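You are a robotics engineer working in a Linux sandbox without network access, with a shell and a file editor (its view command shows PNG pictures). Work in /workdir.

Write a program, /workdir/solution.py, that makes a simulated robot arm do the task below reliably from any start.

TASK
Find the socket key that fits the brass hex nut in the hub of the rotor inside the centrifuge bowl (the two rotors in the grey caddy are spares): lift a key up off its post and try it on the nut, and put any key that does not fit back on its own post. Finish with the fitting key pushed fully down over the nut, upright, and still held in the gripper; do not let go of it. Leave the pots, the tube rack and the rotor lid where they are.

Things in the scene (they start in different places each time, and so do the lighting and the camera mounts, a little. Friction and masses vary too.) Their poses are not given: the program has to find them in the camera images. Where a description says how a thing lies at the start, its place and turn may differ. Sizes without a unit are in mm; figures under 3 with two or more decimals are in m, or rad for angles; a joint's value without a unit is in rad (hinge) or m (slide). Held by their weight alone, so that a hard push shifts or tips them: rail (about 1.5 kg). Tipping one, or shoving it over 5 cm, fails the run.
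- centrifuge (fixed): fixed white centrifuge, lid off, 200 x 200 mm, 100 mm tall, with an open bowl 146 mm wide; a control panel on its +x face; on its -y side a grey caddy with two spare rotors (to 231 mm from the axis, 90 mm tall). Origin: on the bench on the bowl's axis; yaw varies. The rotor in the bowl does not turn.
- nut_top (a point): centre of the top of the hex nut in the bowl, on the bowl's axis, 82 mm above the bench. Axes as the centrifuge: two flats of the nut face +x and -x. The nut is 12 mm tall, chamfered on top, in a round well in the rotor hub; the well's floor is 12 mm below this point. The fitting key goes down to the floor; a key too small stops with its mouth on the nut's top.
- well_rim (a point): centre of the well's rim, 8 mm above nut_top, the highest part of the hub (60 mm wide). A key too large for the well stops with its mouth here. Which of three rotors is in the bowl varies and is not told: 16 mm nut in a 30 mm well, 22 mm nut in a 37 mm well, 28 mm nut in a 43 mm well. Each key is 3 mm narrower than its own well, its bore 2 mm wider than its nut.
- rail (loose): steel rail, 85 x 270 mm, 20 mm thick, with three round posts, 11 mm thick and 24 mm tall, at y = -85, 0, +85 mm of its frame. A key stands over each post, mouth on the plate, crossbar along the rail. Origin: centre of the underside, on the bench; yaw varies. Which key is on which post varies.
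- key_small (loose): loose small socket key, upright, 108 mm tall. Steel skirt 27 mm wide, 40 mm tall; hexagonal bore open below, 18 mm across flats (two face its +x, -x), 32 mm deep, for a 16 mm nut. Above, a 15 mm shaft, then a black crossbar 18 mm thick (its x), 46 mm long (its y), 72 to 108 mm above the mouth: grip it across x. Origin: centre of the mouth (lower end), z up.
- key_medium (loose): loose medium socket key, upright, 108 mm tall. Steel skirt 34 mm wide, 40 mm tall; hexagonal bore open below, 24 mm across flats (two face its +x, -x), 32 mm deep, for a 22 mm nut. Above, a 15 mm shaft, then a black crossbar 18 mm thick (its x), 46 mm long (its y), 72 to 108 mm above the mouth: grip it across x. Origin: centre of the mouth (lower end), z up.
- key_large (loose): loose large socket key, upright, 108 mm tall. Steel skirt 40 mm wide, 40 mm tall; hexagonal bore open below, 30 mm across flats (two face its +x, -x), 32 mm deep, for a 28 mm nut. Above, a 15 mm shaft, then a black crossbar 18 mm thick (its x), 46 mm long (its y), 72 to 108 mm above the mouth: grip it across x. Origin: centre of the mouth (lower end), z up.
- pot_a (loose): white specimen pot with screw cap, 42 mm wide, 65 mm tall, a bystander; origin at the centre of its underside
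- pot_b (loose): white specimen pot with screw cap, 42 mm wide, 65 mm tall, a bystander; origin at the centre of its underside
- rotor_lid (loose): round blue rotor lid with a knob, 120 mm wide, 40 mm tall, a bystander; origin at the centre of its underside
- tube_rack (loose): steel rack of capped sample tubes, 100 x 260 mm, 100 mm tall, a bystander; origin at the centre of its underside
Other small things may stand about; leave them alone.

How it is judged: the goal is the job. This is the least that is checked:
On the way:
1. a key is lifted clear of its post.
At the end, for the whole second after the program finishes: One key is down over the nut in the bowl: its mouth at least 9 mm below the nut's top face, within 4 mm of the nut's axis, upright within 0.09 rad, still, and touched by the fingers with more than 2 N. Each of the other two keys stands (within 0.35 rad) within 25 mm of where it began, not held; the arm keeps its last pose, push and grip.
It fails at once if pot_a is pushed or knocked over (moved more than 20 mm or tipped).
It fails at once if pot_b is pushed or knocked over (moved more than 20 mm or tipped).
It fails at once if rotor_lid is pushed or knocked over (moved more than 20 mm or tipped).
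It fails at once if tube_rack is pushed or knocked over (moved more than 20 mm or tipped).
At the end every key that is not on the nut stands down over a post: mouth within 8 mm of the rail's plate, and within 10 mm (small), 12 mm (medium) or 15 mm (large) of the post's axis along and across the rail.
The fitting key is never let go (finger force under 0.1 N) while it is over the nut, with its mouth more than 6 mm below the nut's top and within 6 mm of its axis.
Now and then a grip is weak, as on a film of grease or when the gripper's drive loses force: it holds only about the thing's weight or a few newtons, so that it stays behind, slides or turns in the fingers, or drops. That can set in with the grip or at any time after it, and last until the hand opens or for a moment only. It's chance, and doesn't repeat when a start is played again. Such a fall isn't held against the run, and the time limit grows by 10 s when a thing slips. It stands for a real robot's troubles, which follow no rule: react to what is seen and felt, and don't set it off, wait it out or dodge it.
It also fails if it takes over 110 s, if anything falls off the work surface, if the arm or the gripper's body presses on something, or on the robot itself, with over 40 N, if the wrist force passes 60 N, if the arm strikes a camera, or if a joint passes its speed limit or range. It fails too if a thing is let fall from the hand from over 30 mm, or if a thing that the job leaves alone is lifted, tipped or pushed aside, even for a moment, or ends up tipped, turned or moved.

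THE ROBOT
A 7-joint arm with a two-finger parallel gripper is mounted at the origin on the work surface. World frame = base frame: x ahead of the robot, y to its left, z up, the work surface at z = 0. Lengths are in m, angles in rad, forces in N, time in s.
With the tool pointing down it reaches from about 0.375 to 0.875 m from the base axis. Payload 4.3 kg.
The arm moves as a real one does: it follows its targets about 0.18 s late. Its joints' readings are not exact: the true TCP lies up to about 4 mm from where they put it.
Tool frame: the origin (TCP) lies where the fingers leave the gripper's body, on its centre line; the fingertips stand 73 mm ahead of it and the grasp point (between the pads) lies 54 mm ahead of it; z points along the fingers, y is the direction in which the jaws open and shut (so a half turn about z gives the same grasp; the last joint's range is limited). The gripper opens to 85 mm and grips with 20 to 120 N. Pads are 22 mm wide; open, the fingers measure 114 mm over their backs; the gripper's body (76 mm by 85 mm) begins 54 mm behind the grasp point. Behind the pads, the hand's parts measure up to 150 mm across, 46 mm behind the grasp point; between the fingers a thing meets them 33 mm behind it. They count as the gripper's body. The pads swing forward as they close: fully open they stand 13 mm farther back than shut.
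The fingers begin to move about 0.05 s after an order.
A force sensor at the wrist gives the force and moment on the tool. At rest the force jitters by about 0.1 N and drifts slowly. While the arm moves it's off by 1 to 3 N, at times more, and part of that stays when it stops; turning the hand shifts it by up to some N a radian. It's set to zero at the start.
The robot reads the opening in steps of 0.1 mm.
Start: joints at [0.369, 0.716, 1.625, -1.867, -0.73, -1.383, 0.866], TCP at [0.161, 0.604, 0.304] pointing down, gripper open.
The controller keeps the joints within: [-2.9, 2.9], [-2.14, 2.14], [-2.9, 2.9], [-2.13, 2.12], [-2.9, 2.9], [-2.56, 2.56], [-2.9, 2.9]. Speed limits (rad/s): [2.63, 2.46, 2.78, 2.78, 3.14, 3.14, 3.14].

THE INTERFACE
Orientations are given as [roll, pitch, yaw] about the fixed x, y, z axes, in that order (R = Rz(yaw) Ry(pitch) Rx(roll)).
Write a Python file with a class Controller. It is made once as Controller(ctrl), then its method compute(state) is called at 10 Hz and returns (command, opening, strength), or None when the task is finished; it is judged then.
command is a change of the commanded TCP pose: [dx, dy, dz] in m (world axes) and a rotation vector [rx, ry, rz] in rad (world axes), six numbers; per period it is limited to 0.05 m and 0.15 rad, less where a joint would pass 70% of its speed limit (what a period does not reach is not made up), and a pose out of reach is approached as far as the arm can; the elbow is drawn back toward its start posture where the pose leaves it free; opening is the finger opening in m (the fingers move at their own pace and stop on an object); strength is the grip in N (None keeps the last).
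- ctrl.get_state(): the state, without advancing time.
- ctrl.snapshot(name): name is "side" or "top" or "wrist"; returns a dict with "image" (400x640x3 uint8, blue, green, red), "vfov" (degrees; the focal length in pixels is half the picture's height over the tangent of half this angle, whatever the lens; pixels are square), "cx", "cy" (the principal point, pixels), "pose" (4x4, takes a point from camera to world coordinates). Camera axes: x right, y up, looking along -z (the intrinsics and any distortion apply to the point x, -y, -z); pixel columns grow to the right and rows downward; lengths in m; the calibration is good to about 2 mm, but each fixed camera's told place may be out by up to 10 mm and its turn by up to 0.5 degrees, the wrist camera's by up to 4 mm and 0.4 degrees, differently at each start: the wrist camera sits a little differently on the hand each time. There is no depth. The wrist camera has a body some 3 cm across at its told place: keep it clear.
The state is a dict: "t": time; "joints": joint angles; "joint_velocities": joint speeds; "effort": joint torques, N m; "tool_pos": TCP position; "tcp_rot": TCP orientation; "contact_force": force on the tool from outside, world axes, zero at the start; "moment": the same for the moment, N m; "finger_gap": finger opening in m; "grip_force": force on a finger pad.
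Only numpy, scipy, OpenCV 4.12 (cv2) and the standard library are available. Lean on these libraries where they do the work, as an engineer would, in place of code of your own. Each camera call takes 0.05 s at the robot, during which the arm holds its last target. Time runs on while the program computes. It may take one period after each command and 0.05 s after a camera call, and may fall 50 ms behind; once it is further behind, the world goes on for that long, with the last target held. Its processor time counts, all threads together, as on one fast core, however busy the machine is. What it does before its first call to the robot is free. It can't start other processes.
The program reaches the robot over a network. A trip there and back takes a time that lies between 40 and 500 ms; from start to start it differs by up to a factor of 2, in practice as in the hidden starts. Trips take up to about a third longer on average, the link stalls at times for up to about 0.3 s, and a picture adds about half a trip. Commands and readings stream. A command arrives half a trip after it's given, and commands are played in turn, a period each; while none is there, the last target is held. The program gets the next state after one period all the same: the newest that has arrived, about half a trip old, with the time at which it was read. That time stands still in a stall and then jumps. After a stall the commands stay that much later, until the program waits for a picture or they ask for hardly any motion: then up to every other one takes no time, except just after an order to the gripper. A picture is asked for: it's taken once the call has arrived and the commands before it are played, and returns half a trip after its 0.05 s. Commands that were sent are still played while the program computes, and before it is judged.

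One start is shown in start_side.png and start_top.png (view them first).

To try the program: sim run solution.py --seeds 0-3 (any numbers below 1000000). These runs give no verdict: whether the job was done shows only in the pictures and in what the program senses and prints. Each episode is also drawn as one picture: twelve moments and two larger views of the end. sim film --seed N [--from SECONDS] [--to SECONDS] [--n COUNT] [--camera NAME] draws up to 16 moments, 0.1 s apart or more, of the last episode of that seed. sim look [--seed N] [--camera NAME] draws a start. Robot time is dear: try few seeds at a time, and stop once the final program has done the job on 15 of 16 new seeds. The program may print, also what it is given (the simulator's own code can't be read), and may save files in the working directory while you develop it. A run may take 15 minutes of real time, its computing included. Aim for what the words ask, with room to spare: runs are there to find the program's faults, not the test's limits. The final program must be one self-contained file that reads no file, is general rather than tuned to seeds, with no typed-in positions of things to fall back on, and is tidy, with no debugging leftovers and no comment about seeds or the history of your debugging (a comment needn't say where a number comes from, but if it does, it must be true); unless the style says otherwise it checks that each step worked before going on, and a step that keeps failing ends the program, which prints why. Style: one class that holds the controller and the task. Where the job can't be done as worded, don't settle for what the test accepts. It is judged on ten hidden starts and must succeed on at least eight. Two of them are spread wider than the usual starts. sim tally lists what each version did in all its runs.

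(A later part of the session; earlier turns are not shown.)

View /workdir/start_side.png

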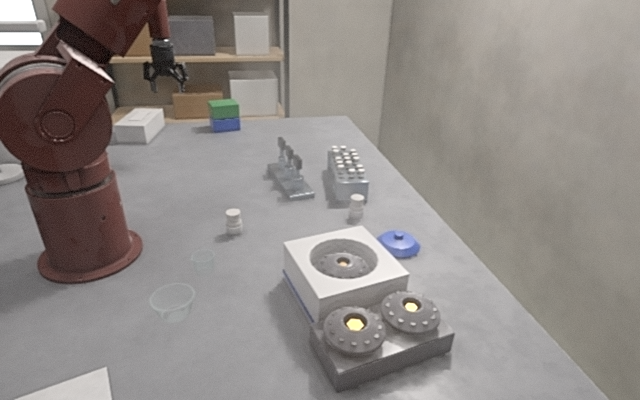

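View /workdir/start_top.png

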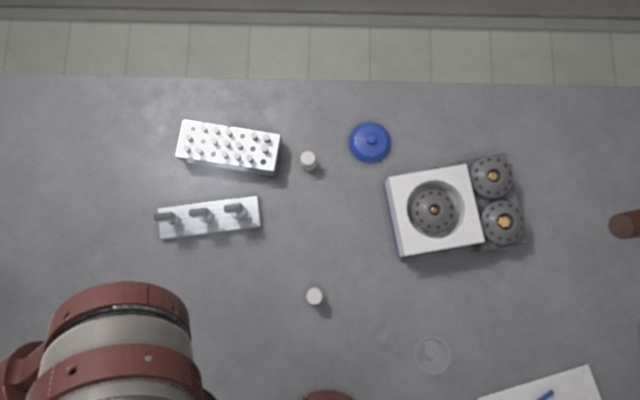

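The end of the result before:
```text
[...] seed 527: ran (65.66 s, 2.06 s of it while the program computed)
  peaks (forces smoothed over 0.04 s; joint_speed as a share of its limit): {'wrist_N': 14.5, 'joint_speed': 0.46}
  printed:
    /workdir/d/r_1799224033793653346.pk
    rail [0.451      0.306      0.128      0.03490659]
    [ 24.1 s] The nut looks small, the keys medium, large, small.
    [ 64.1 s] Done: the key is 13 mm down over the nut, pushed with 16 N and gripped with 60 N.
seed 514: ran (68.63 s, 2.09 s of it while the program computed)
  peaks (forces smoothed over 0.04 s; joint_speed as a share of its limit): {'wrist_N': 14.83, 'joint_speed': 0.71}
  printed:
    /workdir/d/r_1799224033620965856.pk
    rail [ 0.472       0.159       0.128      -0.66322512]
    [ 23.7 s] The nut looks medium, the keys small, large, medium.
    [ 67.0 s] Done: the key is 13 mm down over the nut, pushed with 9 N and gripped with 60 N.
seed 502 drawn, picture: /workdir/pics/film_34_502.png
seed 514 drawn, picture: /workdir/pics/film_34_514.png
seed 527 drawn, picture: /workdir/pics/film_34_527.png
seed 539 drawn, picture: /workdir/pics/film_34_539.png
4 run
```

```bash
cd /workdir; sed -n 1,345p solution.py; awk 'length>120' solution.py | wc -l; wc -l solution.py
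```

```bash
cd /workdir; sim run solution.py --seeds 1000-1007
```

```text
"""Find the socket key that fits the centrifuge's rotor nut and push it down over the nut.

The top camera gives rough places; the wrist camera measures the nut, the keys and the key
in the hand. Keys are tried on the nut in the order in which their skirts seem to match it.
Every step is a generator that yields one command per control period.

Lengths are in m. A pose is (x, y, z, yaw); a key's pose is that of the top of its crossbar.
"""
from itertools import permutations

import cv2
import numpy as np
from scipy.ndimage import map_coordinates
from scipy.optimize import least_squares
from scipy.spatial.transform import Rotation

SIZE_NAMES = ("small", "medium", "large")
NUT_FLATS = np.array([0.016, 0.022, 0.028])
SKIRT_RADII = np.array([0.0135, 0.017, 0.020])
NUT_TOP, NUT_HEIGHT, NUT_CHAMFER, RIM_HEIGHT = 0.082, 0.012, 0.0015, 0.008
DECK_TOP, DECK_CORNER = 0.100, 0.101    # the housing's top; from its axis to the free spot in a corner
RAIL_TOP, POST_HEIGHT, POST_PITCH = 0.020, 0.024, 0.085
KEY_HEIGHT, SKIRT_HEIGHT, SKIRT_BEVEL = 0.108, 0.040, 0.001
BAR_HALF, BAR_HEIGHT, BAR_FILLET = np.array([0.009, 0.023]), 0.036, 0.003

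OPEN = 0.045
GRIP, HARD_GRIP = 60.0, 100.0           # N
TOUCH, PUSH = 2.5, 6.0                  # N
FINGERTIP = 0.070       # ahead of the TCP, with the hand at OPEN
GRIP_DEPTH = 0.030      # from the TCP to the top of a held key
CARRY_HEIGHT = 0.148    # of a carried key's mouth; clears the keys on the rail
VIEW_RANGE = 0.165      # from the wrist camera to a thing it measures
FINGER_ROW = 235        # the fingers may cover the wrist picture below this row
# Paces per period. The arm is stiff and reacts late, so it must be slow wherever it may touch.
GLIDE, CREEP, LANDING = 0.00022, 0.00011, 0.00008
# The way down: heights of the mouth over the nut's top, each with the pace at which it is reached.
DESCENT = ((RIM_HEIGHT - 0.003, CREEP), (0.002, GLIDE), (-0.004, CREEP),
           (0.002 - NUT_HEIGHT, GLIDE), (-0.005 - NUT_HEIGHT, LANDING))
REACH_CENTRE, REACH_HALF = np.array([0.55, 0.0, 0.0]), 0.6      # the square of bench that is searched
UP = np.array([0.0, 0.0, 1.0])
LEVEL = np.array([1.0, 1.0, 0.0])


class Controller:
    def __init__(self, ctrl):
        self.ctrl = ctrl
        self.state = ctrl.get_state()
        self.fresh = True                   # whether the state is newer than the one before
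        self.pos, self.rot = np.array(self.state["tool_pos"]), self.tool_rot()   # the intended TCP pose
        self.opening, self.strength = OPEN, GRIP
        self.camera_in_tool = None
        self.centre_lines = []              # readings of centre_line()
        self.nut = self.nut_size = self.nut_yaw = None
        self.corner = None                  # a spot on the housing where a key can be gripped anew
        self.mouth = None                   # of the held key, in the tool frame
        self.held_size = None
        self.held_views = []                # pictures of the key since it was gripped
        self.last_held_at = None
        self.steps = self.task()

    def compute(self, state):
        self.fresh = state["t"] > self.state["t"]
        self.state = state
        if self.held_views and self.holding():
            self.last_held_at = self.mouth_in_world()
            if not self.firm() and not self.seated():
                self.strength = HARD_GRIP
        try:
            return next(self.steps), self.opening, self.strength
        except StopIteration:
            return None
        except RuntimeError as error:
            self.say(f"Giving up: {error}.")
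            return None

    def say(self, text):
        print(f"[{self.state['t']:5.1f} s] {text}")

    # ---- The task

    def task(self):
        self.camera_in_tool = self.camera_mount()
        overview = self.ctrl.snapshot("top")
        yield from self.locate_nut(self.find_housing(overview))
        rail = self.find_rail([overview, self.ctrl.snapshot("top")])    # the arm may hide keys in either
        keys, sizes = yield from self.survey_keys(rail)
        self.say(f"The nut looks {SIZE_NAMES[self.nut_size]}, the keys {', '.join(SIZE_NAMES[s] for s in sizes)}.")
        for index in sorted(range(3), key=lambda i: abs(sizes[i] - self.nut_size)):
            self.held_size, home = sizes[index], keys[index]
            home[2] = self.nut[2] - NUT_TOP + RAIL_TOP + KEY_HEIGHT
            if (yield from self.try_key(home)):
                return
        raise RuntimeError("no key went down over the nut")

    def locate_nut(self, housing):
        """Measure the nut; choose the tool's yaw over it and the corner to grip anew at."""
        near = np.pi / 2    # keeps the last joint far from its limits
        nut = housing
        for _ in range(3):
            above = yield from self.look_down_at(nut[:3] + 0.025 * UP, near)
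            rough = self.fit_nut([above], nut)
            if rough is None:
                continue
            nut = rough[0]
            yield from self.move(nut[:3] + 0.12 * UP, near)
            found = self.fit_nut([above, (yield from self.picture())], nut)
            if found is not None:
                break
        else:
            raise RuntimeError("cannot make out the nut in the bowl")
        self.nut, self.nut_size = found
        self.nut_yaw = near + self.wrap(self.nut[3] + np.pi / 2 - near, np.pi / 3)
        deck_yaw = housing[3] + self.wrap(self.nut[3] - housing[3], np.pi / 6)
        corners = [self.nut[:3] + (DECK_TOP - NUT_TOP) * UP + DECK_CORNER * self.axes(deck_yaw + angle)[0]
                   for angle in np.radians([45, 135, 225, 315])]
        self.corner = min(corners, key=lambda corner: abs(np.linalg.norm(corner[:2]) - 0.6))

    def survey_keys(self, rail):
        """Look at each key from above and from the side; return their poses and likeliest sizes."""
        yaw = rail[3] + np.pi / 2
        along, across = self.axes(yaw)
        keys, views, error = [], [], np.zeros(4)
        for place in (-POST_PITCH, 0.0, POST_PITCH):
            guess = rail + np.r_[place * along, 0.0]
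            key, view = yield from self.measure_key(guess + error, 0.02)
            error = key - guess
            keys.append(key)
            views.append(view)
        for key in keys[::-1]:
            views.append((yield from self.look_down_at(key[:3] + 0.06 * across - 0.01 * along, yaw)))
        scores = np.array([self.skirt_scores(views, keys, key) for key in keys])
        return keys, max(permutations(range(3)), key=lambda sizes: scores[range(3), sizes].sum())

    def measure_key(self, guess, aim):
        """The pose of a standing key and the picture that gave it, taken within `aim` of straight above."""
        key = None
        for _ in range(3):
            view = yield from self.look_down_at(guess[:3], guess[3] + np.pi / 2)
            key = self.fit_key(view, guess)
            if key is not None:
                if np.linalg.norm(key[:2] - guess[:2]) < aim:
                    break
                guess = key
        if key is None:
            raise RuntimeError(f"no upright key to be seen near {guess[:2].round(3)}")
        return key, view

    def try_key(self, home):
        """Try one key on the nut. True: it is down and held. False: it is back on its post."""
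        standing, fits = home, None
        for _ in range(5):
            spot = yield from self.pick(standing)
            if (yield from self.lift()):
                spot = self.corner
                if fits is None:
                    fits = yield from self.try_on_nut()
                if fits:
                    return True
                if fits is not None and (yield from self.put_back(home)):
                    return False
            standing = yield from self.recover(spot)
        raise RuntimeError("the key keeps slipping")

    def pick(self, standing):
        """Grip a standing key by its crossbar; return where its mouth stands."""
        key, _ = yield from self.measure_key(standing, 0.005)
        key[2] = (key[2] + standing[2]) / 2     # the seen and the expected height are about equally good
        yaw, side = key[3] + np.pi / 2, np.median(self.centre_lines)
        grasp = key[:3] + GRIP_DEPTH * UP - side * self.axes(yaw)[1]
        yield from self.move(grasp + 0.06 * UP, yaw)
        yield from self.settle(0)
        yield from self.move(grasp, yaw, 0.12)
        yield from self.settle()
        for _ in range(4):
            self.opening, self.strength = 0.0, GRIP
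            if (yield from self.wait_for(self.firm)):
                top = self.tool_rot().inv().apply(key[:3] - self.state["tool_pos"])
                self.mouth = np.array([top[0], side, top[2] + KEY_HEIGHT])
                self.last_held_at = self.mouth_in_world()
                self.held_views = [self.ctrl.snapshot("wrist")]
                return key[:3] - KEY_HEIGHT * UP
            self.say(f"The grip is weak ({self.state['grip_force']:.0f} N); gripping again.")
            yield from self.open_hand()
        raise RuntimeError("the fingers get no firm grip on the key")

    def lift(self):
        """Lift the key a little, and on to carrying height if it has come along firmly."""
        yield from self.move(self.pos + 0.015 * UP, self.yaw(), 0.1)
        if (yield from self.look_at_grip()) != "steady" or not self.firm():
            return False
        yield from self.raise_key()
        return True

    def raise_key(self):
        rise = CARRY_HEIGHT - self.intended_mouth()[2]
        if rise > 0:
            yield from self.move(self.pos + rise * UP, self.yaw(), 0.2)

    def try_on_nut(self):
        """Whether the held key goes down over the nut; None if it slips before that is known."""
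        if not (yield from self.line_up()):
            return None
        search = [0.0014 * self.axes(self.nut_yaw + angle)[0] for angle in np.radians([0, 180, 60, 240, 120, 300])]
        for offset in search + [None]:
            zero = yield from self.tare()
            grip = yield from self.push_down(zero)
            if grip != "lost" and self.seated():
                yield from self.finish(zero)
                return True
            if grip != "steady" or not self.firm():
                return None
            mouth, force = self.mouth_in_world(), self.state["contact_force"] - zero
            self.say(f"The {SIZE_NAMES[self.held_size]} key stops {(NUT_HEIGHT - self.depth()) * 1e3:.0f} mm short.")
            if self.held_size != self.nut_size or offset is None:
                return False
            # A chamfer pushes the key toward the nut's axis; a flat face tells nothing.
            sideways = np.linalg.norm(force[:2])
            if sideways > max(2.0, 0.35 * force[2]):
                offset = (mouth - self.nut[:3] + 0.001 * force / sideways) * LEVEL
            yield from self.move(self.pos + 0.0035 * UP, self.nut_yaw)
            yield from self.hold(3)
            yield from self.move_mouth(np.r_[self.nut[:2], mouth[2] + 0.003] + offset, self.nut_yaw)

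    def line_up(self):
        """Measure key and nut side by side and bring the mouth to just above the well; False on a slip."""
        beside = self.nut[:3] * LEVEL - 0.03 * self.axes(self.nut_yaw)[0] + CARRY_HEIGHT * UP
        yield from self.move_mouth(beside, self.nut_yaw)
        if (yield from self.look_at_grip()) != "steady":
            return False
        self.mouth, self.held_size = self.fit_skirt(self.held_views)
        again = self.fit_nut(self.held_views[-1:], self.nut, depth_spread=1e-5)
        if again is not None and np.linalg.norm(again[0][:2] - self.nut[:2]) < 0.008:
            self.nut[:2] = again[0][:2]
        for height, speed in ((0.035, 0.15), (RIM_HEIGHT + 0.003, 0.04)):
            if -self.depth() > height:
                yield from self.move_mouth(self.nut[:3] + height * UP, self.nut_yaw, speed)
                if (yield from self.look_at_grip()) in ("turned", "lost"):
                    return False
                yield from self.settle(0)
        return True

    def push_down(self, zero):
        """Lower the key until it stops, going on if it slides in the fingers; return how it sits in them."""
        for _ in range(3):
            for height, pace in DESCENT:
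                if (yield from self.press(zero, self.nut[2] + height, pace)):
                    break
            grip = yield from self.look_at_grip()
            if grip != "slid" or self.seated():
                break
        return grip

    def finish(self, zero):
        """Bear down on the seated key and make sure that the fingers still hold it."""
        for _ in range(20):
            if self.state["contact_force"][2] - zero[2] > PUSH:
                break
            yield self.step(-LANDING * UP * self.fresh)
        yield from self.hold(8)
        push, grip = self.state["contact_force"][2] - zero[2], self.state["grip_force"]
        if not self.holding() or grip < 2.0:
            raise RuntimeError("the key is over the nut, but the grip has failed and the hand must not open there")
        self.say(f"Done: the key is {self.depth() * 1e3:.0f} mm down over the nut, "
                 f"pushed with {push:.0f} N and gripped with {grip:.0f} N.")

    def put_back(self, home):
        """Stand the held key over its own post; False if it slips on the way."""
        self.say("Putting the key back on its post.")
        yield from self.raise_key()
        yield from self.move_mouth(home[:3] * LEVEL + CARRY_HEIGHT * UP, home[3] + np.pi / 2)
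        if (yield from self.look_at_grip()) == "lost":
            return False
        yield from self.set_down(home[:3] - KEY_HEIGHT * UP)
        key, _ = yield from self.measure_key(home, 0.02)
        if np.linalg.norm(key[:2] - home[:2]) > 0.012 or abs(key[2] - home[2]) > 0.008:
            raise RuntimeError("the key did not go down over its post")
        return True

    def set_down(self, spot):
        """Stand the held key with its mouth on a spot and let go; return its expected pose."""
        yaw = self.yaw()
        for height, speed in ((POST_HEIGHT + 0.015, 0.2), (0.003, 0.05)):
            if self.mouth_in_world()[2] > spot[2] + height:
                yield from self.move_mouth(spot + height * UP, yaw, speed)
                yield from self.settle(0)
        yield from self.press((yield from self.tare()), spot[2] + 0.001, CREEP)
        yield from self.release()
        return np.r_[spot + KEY_HEIGHT * UP, yaw - np.pi / 2]

    def open_hand(self):
        self.opening, self.held_views = OPEN, []
        if not (yield from self.wait_for(lambda: self.state["finger_gap"] > OPEN - 0.003, 30)):
            raise RuntimeError("the hand does not open")

    def release(self):
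        yield from self.open_hand()
        yield from self.move(self.pos + 0.065 * UP, self.yaw(), 0.2)

    def recover(self, spot):
        """After a slip, get the key standing free, on `spot` if it is still held; return its pose."""
        if self.holding() and np.linalg.norm((spot - self.mouth_in_world())[:2]) > 0.02:
            yield from self.raise_key()
            if self.holding():
                yield from self.move_mouth(spot * LEVEL + CARRY_HEIGHT * UP, self.yaw())
                yield from self.look_at_grip()
        if self.holding():
            self.say("Setting the key down to grip it anew.")
            return (yield from self.set_down(spot))
        self.say("The key has left the hand; looking for it.")
        yaw = self.yaw()
        yield from self.release()
        supports = (0.0, RAIL_TOP, RAIL_TOP + POST_HEIGHT, NUT_TOP - NUT_HEIGHT, NUT_TOP, DECK_TOP)
        view = yield from self.look_down_at(self.last_held_at * LEVEL + (DECK_TOP + KEY_HEIGHT) * UP, yaw)
        for support in supports:
            key = self.fit_key(view, np.r_[self.last_held_at[:2], support + KEY_HEIGHT, yaw - np.pi / 2])
            if key is not None:
                return key
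        raise RuntimeError("the dropped key is not standing upright where it fell")

    # ---- The held key

    def holding(self):
        return 1.5 * BAR_HALF[0] < self.state["finger_gap"] < 3 * BAR_HALF[0]

    def firm(self):
        return self.holding() and self.state["grip_force"] > 0.75 * GRIP

    def mouth_in_world(self):
        return self.state["tool_pos"] + self.tool_rot().apply(self.mouth)

    def intended_mouth(self):
        return self.pos + self.rot.apply(self.mouth)

    def depth(self):
        """Of the mouth below the nut's top."""
        return self.nut[2] - self.mouth_in_world()[2]

    def seated(self):
        return self.depth() > NUT_HEIGHT - 0.0025 and np.linalg.norm((self.mouth_in_world() - self.nut[:3])[:2]) < 0.01

    def look_at_grip(self):
        """Whether the key is "steady", has "slid" or "turned" in the fingers, or is "lost"; follows its mouth."""
        self.held_views.append((yield from self.picture()))
        if not self.holding():
            return "lost"
1
741 solution.py
```

```text
seed 1000: ran (61.99 s, 1.93 s of it while the program computed)
  peaks (forces smoothed over 0.04 s; joint_speed as a share of its limit): {'wrist_N': 18.9, 'joint_speed': 0.54}
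  printed:
    [ 22.4 s] The nut looks large, the keys medium, large, small.
    [ 60.3 s] Done: the key is 12 mm down over the nut, pushed with 18 N and gripped with 61 N.
seed 1001: ran (60.01 s, 1.91 s of it while the program computed)
  peaks (forces smoothed over 0.04 s; joint_speed as a share of its limit): {'wrist_N': 14.65, 'joint_speed': 0.71}
  printed:
    [ 21.2 s] The nut looks large, the keys large, medium, small.
    [ 58.5 s] Done: the key is 12 mm down over the nut, pushed with 13 N and gripped with 61 N.
seed 1002: ran (65.3 s, 1.94 s of it while the program computed)
  peaks (forces smoothed over 0.04 s; joint_speed as a share of its limit): {'wrist_N': 19.55, 'joint_speed': 0.53}
  printed:
    [ 23.1 s] The nut looks medium, the keys small, large, medium.
    [ 63.8 s] Done: the key is 13 mm down over the nut, pushed with 21 N and gripped with 61 N.
seed 1003: ran (65.03 s, 1.98 s of it while the program computed)
  peaks (forces smoothed over 0.04 s; joint_speed as a share of its limit): {'wrist_N': 15.36, 'joint_speed': 0.19}
  printed:
    [ 24.3 s] The nut looks large, the keys small, large, medium.
    [ 63.3 s] Done: the key is 11 mm down over the nut, pushed with 16 N and gripped with 61 N.
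seed 1004: ran (63.26 s, 1.97 s of it while the program computed)
  peaks (forces smoothed over 0.04 s; joint_speed as a share of its limit): {'wrist_N': 23.29, 'joint_speed': 0.58}
  printed:
    [ 22.1 s] The nut looks small, the keys medium, large, small.
    [ 61.7 s] Done: the key is 13 mm down over the nut, pushed with 18 N and gripped with 61 N.
seed 1005: ran (62.3 s, 1.97 s of it while the program computed)
  peaks (forces smoothed over 0.04 s; joint_speed as a share of its limit): {'wrist_N': 16.08, 'joint_speed': 0.46}
  printed:
    [ 22.8 s] The nut looks large, the keys small, large, medium.
    [ 60.6 s] Done: the key is 11 mm down over the nut, pushed with 17 N and gripped with 61 N.
seed 1006: ran (63.78 s, 2.0 s of it while the program computed)
  peaks (forces smoothed over 0.04 s; joint_speed as a share of its limit): {'wrist_N': 19.47, 'joint_speed': 0.5}
  printed:
    [ 22.5 s] The nut looks medium, the keys large, small, medium.
    [ 62.1 s] Done: the key is 12 mm down over the nut, pushed with 21 N and gripped with 61 N.
seed 1007: ran (68.3 s, 2.02 s of it while the program computed)
  peaks (forces smoothed over 0.04 s; joint_speed as a share of its limit): {'wrist_N': 23.91, 'joint_speed': 0.46}
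  printed:
    [ 22.3 s] The nut looks small, the keys medium, small, large.
    [ 66.7 s] Done: the key is 15 mm down over the nut, pushed with 4 N and gripped with 29 N.
seed 1000 drawn, picture: /workdir/pics/film_42_1000.png
seed 1001 drawn, picture: /workdir/pics/film_42_1001.png
seed 1002 drawn, picture: /workdir/pics/film_42_1002.png
seed 1003 drawn, picture: /workdir/pics/film_42_1003.png
seed 1004 drawn, picture: /workdir/pics/film_42_1004.png
seed 1005 drawn, picture: /workdir/pics/film_42_1005.png
seed 1006 drawn, picture: /workdir/pics/film_42_1006.png
seed 1007 drawn, picture: /workdir/pics/film_42_1007.png
8 run
```

```bash
cd /workdir; sim run solution.py --seeds 1008-1015 | grep -v drawn; cat > ends.py <<'E'
import cv2,glob,numpy as np
T=[]
for s in range(1000,1016):
    im=cv2.imread(sorted(glob.glob(f'pics/film_*_{s}.png'))[-1]); a=im[820:1020,180:380]; b=cv2.resize(im[750:1050,700:1120],(280,200),interpolation=cv2.INTER_AREA)
    t=np.hstack([a,b]); cv2.putText(t,str(s),(3,18),0,.6,(0,0,255),2); T.append(t)
cv2.imwrite('m.png',np.vstack([np.hstack(T[i:i+4]) for i in range(0,16,4)]))
E
python3 ends.py
```

View /workdir/m.png

```text
seed 1008: ran (59.91 s, 1.98 s of it while the program computed)
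  peaks (forces smoothed over 0.04 s; joint_speed as a share of its limit): {'wrist_N': 16.3, 'joint_speed': 0.46}
  printed:
    [ 20.6 s] The nut looks medium, the keys small, medium, large.
    [ 58.4 s] Done: the key is 12 mm down over the nut, pushed with 15 N and gripped with 62 N.
seed 1009: ran (58.73 s, 1.86 s of it while the program computed)
  peaks (forces smoothed over 0.04 s; joint_speed as a share of its limit): {'wrist_N': 20.7, 'joint_speed': 0.52}
  printed:
    [ 21.1 s] The nut looks large, the keys small, large, medium.
    [ 57.1 s] Done: the key is 11 mm down over the nut, pushed with 22 N and gripped with 61 N.
seed 1010: ran (62.87 s, 1.95 s of it while the program computed)
  peaks (forces smoothed over 0.04 s; joint_speed as a share of its limit): {'wrist_N': 32.01, 'joint_speed': 0.23}
  printed:
    [ 23.3 s] The nut looks small, the keys small, large, medium.
    [ 61.2 s] Done: the key is 12 mm down over the nut, pushed with 34 N and gripped with 63 N.
seed 1011: ran (83.44 s, 1.97 s of it while the program computed)
  peaks (forces smoothed over 0.04 s; joint_speed as a share of its limit): {'wrist_N': 27.78, 'joint_speed': 0.36}
  printed:
    [ 22.2 s] The nut looks large, the keys medium, small, large.
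    [ 29.4 s] Setting the key down to grip it anew.
    [ 40.4 s] The key has slid 12 mm and turned 0.01 rad in the fingers.
    [ 40.4 s] Setting the key down to grip it anew.
    [ 81.9 s] Done: the key is 13 mm down over the nut, pushed with 16 N and gripped with 61 N.
seed 1012: ran (62.48 s, 1.88 s of it while the program computed)
  peaks (forces smoothed over 0.04 s; joint_speed as a share of its limit): {'wrist_N': 15.66, 'joint_speed': 0.67}
  printed:
    [ 22.1 s] The nut looks large, the keys large, small, medium.
    [ 60.9 s] Done: the key is 12 mm down over the nut, pushed with 13 N and gripped with 60 N.
seed 1013: ran (60.53 s, 1.88 s of it while the program computed)
  peaks (forces smoothed over 0.04 s; joint_speed as a share of its limit): {'wrist_N': 20.72, 'joint_speed': 0.21}
  printed:
    [ 21.0 s] The nut looks medium, the keys small, large, medium.
    [ 59.0 s] Done: the key is 12 mm down over the nut, pushed with 14 N and gripped with 60 N.
seed 1014: ran (61.03 s, 1.82 s of it while the program computed)
  peaks (forces smoothed over 0.04 s; joint_speed as a share of its limit): {'wrist_N': 17.87, 'joint_speed': 0.31}
  printed:
    [ 22.1 s] The nut looks small, the keys small, medium, large.
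    [ 59.5 s] Done: the key is 13 mm down over the nut, pushed with 19 N and gripped with 61 N.
seed 1015: ran (59.46 s, 1.9 s of it while the program computed)
  peaks (forces smoothed over 0.04 s; joint_speed as a share of its limit): {'wrist_N': 14.33, 'joint_speed': 0.48}
  printed:
    [ 19.8 s] The nut looks small, the keys large, medium, small.
    [ 58.0 s] Done: the key is 12 mm down over the nut, pushed with 16 N and gripped with 61 N.
8 run
```

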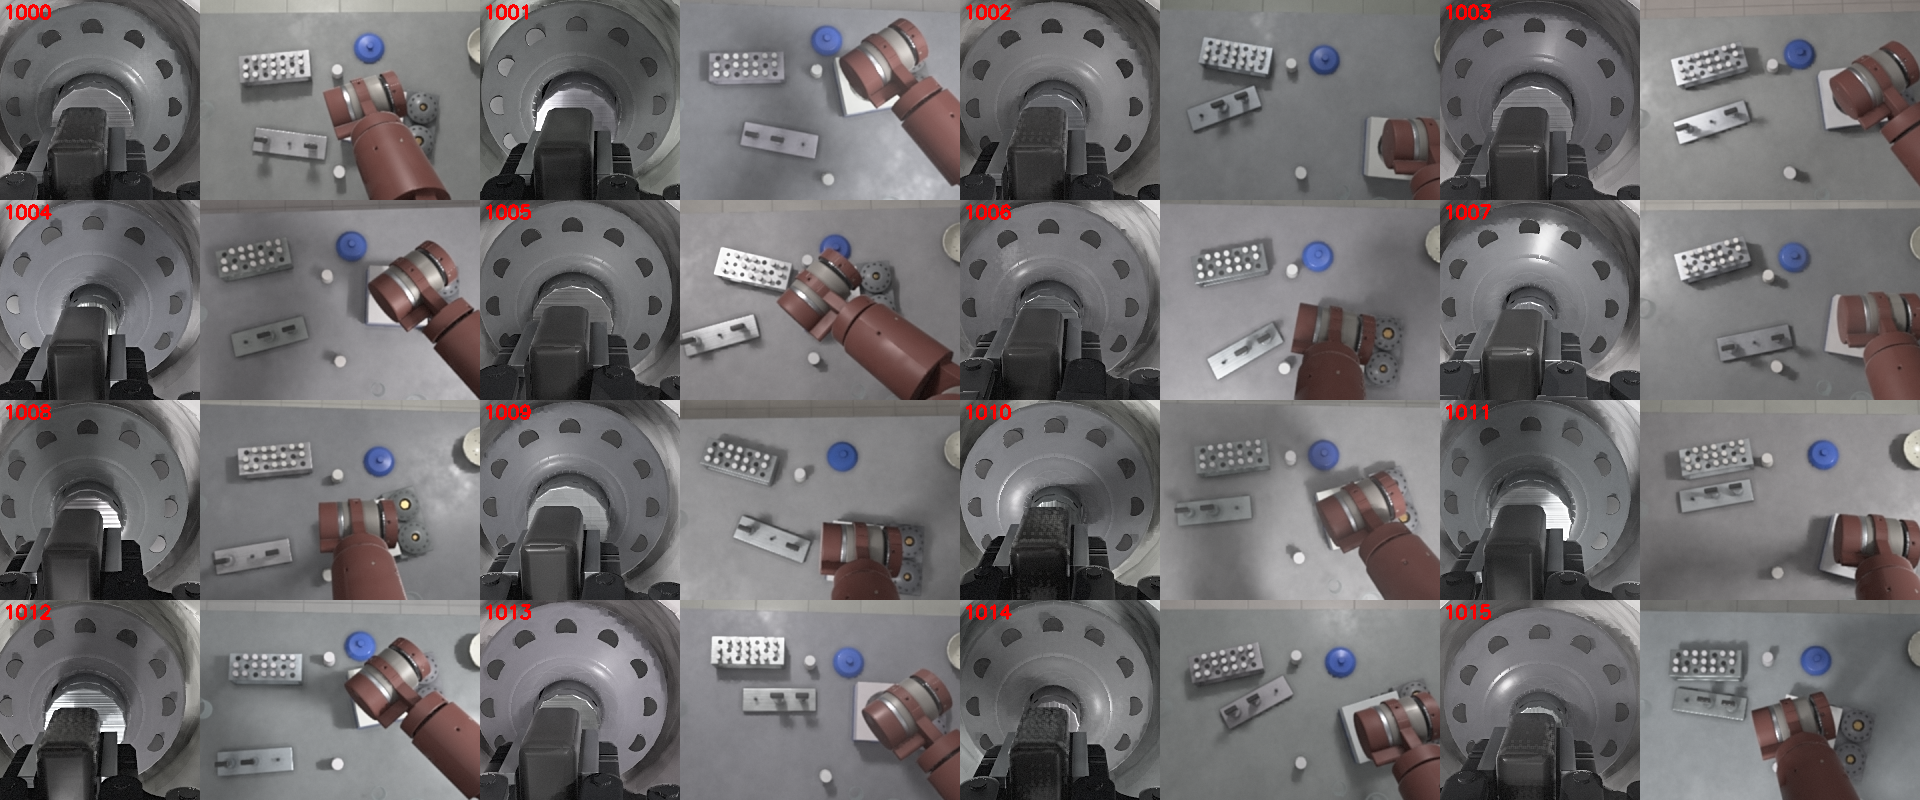

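```bash
cd /workdir; sim tally; mkdir -p /tmp/dev; mv d d2 d3 d4 old *.txt go m*.png __pycache__ /tmp/dev/ 2>/dev/null; for f in *.py; do [ $f != solution.py ] && mv $f /tmp/dev/; done; ls; grep -n "open(\|seed\|pickle" solution.py
```

```text
versions 1-1: 2 runs
version 2, probe1.py: 3 runs, on seeds 0-2; peak wrist force 1 N, highest fall 0 mm, largest shift of a thing to be left alone 0 mm
version 3, run.py: 3 runs, on seeds 0-2; peak wrist force 61 N, highest fall 18 mm, largest shift of a thing to be left alone 2 mm
version 4, run.py: 6 runs, on seeds 1-6; peak wrist force 60 N, highest fall 0 mm, largest shift of a thing to be left alone 3 mm
version 5, run.py: 2 runs, on seeds 4-5; peak wrist force 61 N, highest fall 0 mm, largest shift of a thing to be left alone 0 mm
version 6, run.py: 6 runs, on seeds 1,4,7,13-14,16; peak wrist force 24 N, highest fall 0 mm, largest shift of a thing to be left alone 1 mm
version 7, run.py: 2 runs, on seeds 1-2; peak wrist force 36 N, highest fall 0 mm, largest shift of a thing to be left alone 0 mm
version 8, run.py: 2 runs, on seeds 4-5; peak wrist force 18 N, highest fall 0 mm, largest shift of a thing to be left alone 0 mm
version 9, run.py: 1 runs, on seeds 7; peak wrist force 45 N, highest fall 6 mm, largest shift of a thing to be left alone 0 mm
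version 10, run.py: 2 runs, on seeds 1-2; peak wrist force 34 N, highest fall 0 mm, largest shift of a thing to be left alone 0 mm
version 11, run.py: 1 runs, on seeds 3; peak wrist force 22 N, highest fall 6 mm, largest shift of a thing to be left alone 0 mm
version 12, run.py: 4 runs, on seeds 502,514,527,539; peak wrist force 23 N, highest fall 0 mm, largest shift of a thing to be left alone 0 mm
version 13, solution.py as it stands: 16 runs, on seeds 1000-1015; peak wrist force 32 N, highest fall 0 mm, largest shift of a thing to be left alone 0 mm
pics
solution.py
start_side.png
start_top.png
```

```bash
cd /tmp/dev; cat > k.py <<'E'
import sys; sys.path.insert(0,'/workdir'); sys.dont_write_bytecode=True
import pickle,glob,numpy as np,solution as S
np.set_printoptions(precision=1,suppress=True)
class F:
    def __init__(s,V,L): s.V=V;s.L=L
    def get_state(s): return s.L[0][0]
    def snapshot(s,n): return [v for v in s.V if v['name']==n][0]
for f in sorted(glob.glob('d2/r_*'))+sorted(glob.glob('d4/r_*'))[:6]+sorted(glob.glob('d/r_*')):
    V,L=pickle.load(open(f,'rb')); c=S.Controller(F(V,L)); W=[v for v in V if v['name']=='wrist']
    keys=[c.fit_key(v,np.r_[v['pose'][:2,3],.128,S.Rotation.from_euler('xyz',v['st']['tcp_rot']).as_euler('xyz')[2]-np.pi/2]) for v in W[3:6]]
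    P=np.array([l[0]['tool_pos'] for l in L if l[0]['t']<W[9]['st']['t']])
    cl=min((P[np.linalg.norm(P[:,:2]-k[:2],axis=1)<.06,2]-.07-.128).min(initial=1) for k in keys)
    g=[l[0] for l in L if l[0]['grip_force']>5]; lat=max(np.linalg.norm((s['contact_force']-g[0]['contact_force'])[:2]) for s in g[:45])
    deck=min(l[0]['tool_pos'][2] for l in L[:90])-.07-.1
    print(f[:3],f[-8:-3],'tips over keys %.0f mm, over deck %.0f mm, side force in lift %.1f N'%(cl*1e3,deck*1e3,lat),keys[1][:2]*1e3)
E
python3 k.py
```

```text
d2/ 73455 tips over keys 18 mm, over deck 8 mm, side force in lift 3.8 N [493.7 319.2]
d2/ 16895 tips over keys 21 mm, over deck 8 mm, side force in lift 2.5 N [575.5 197.9]
d2/ 13225 tips over keys 24 mm, over deck 7 mm, side force in lift 5.4 N [437.1 170.7]
d2/ 08255 tips over keys 19 mm, over deck 8 mm, side force in lift 2.9 N [542.8 239.6]
d2/ 32956 tips over keys 24 mm, over deck 8 mm, side force in lift 4.4 N [484.4 347.6]
d4/ 68367 tips over keys 19 mm, over deck 8 mm, side force in lift 4.6 N [493.7 319.2]
d4/ 35016 tips over keys 18 mm, over deck 7 mm, side force in lift 2.5 N [405.4 212.2]
d4/ 14893 tips over keys 22 mm, over deck 8 mm, side force in lift 2.5 N [538.8 313. ]
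d4/ 15063 tips over keys 23 mm, over deck 8 mm, side force in lift 3.3 N [556.5 301.5]
d4/ 03680 tips over keys 17 mm, over deck 7 mm, side force in lift 2.7 N [527.6 234. ]
d4/ 20527 tips over keys 23 mm, over deck 7 mm, side force in lift 3.3 N [398.1 211.2]
d/r 65856 tips over keys 16 mm, over deck 31 mm, side force in lift 4.1 N [468.  171.1]
d/r 76576 tips over keys 23 mm, over deck 31 mm, side force in lift 3.9 N [389.2 335.8]
d/r 53346 tips over keys 25 mm, over deck 32 mm, side force in lift 4.1 N [454.3 254.7]
d/r 66214 tips over keys 21 mm, over deck 28 mm, side force in lift 6.5 N [366.6 267.3]
```

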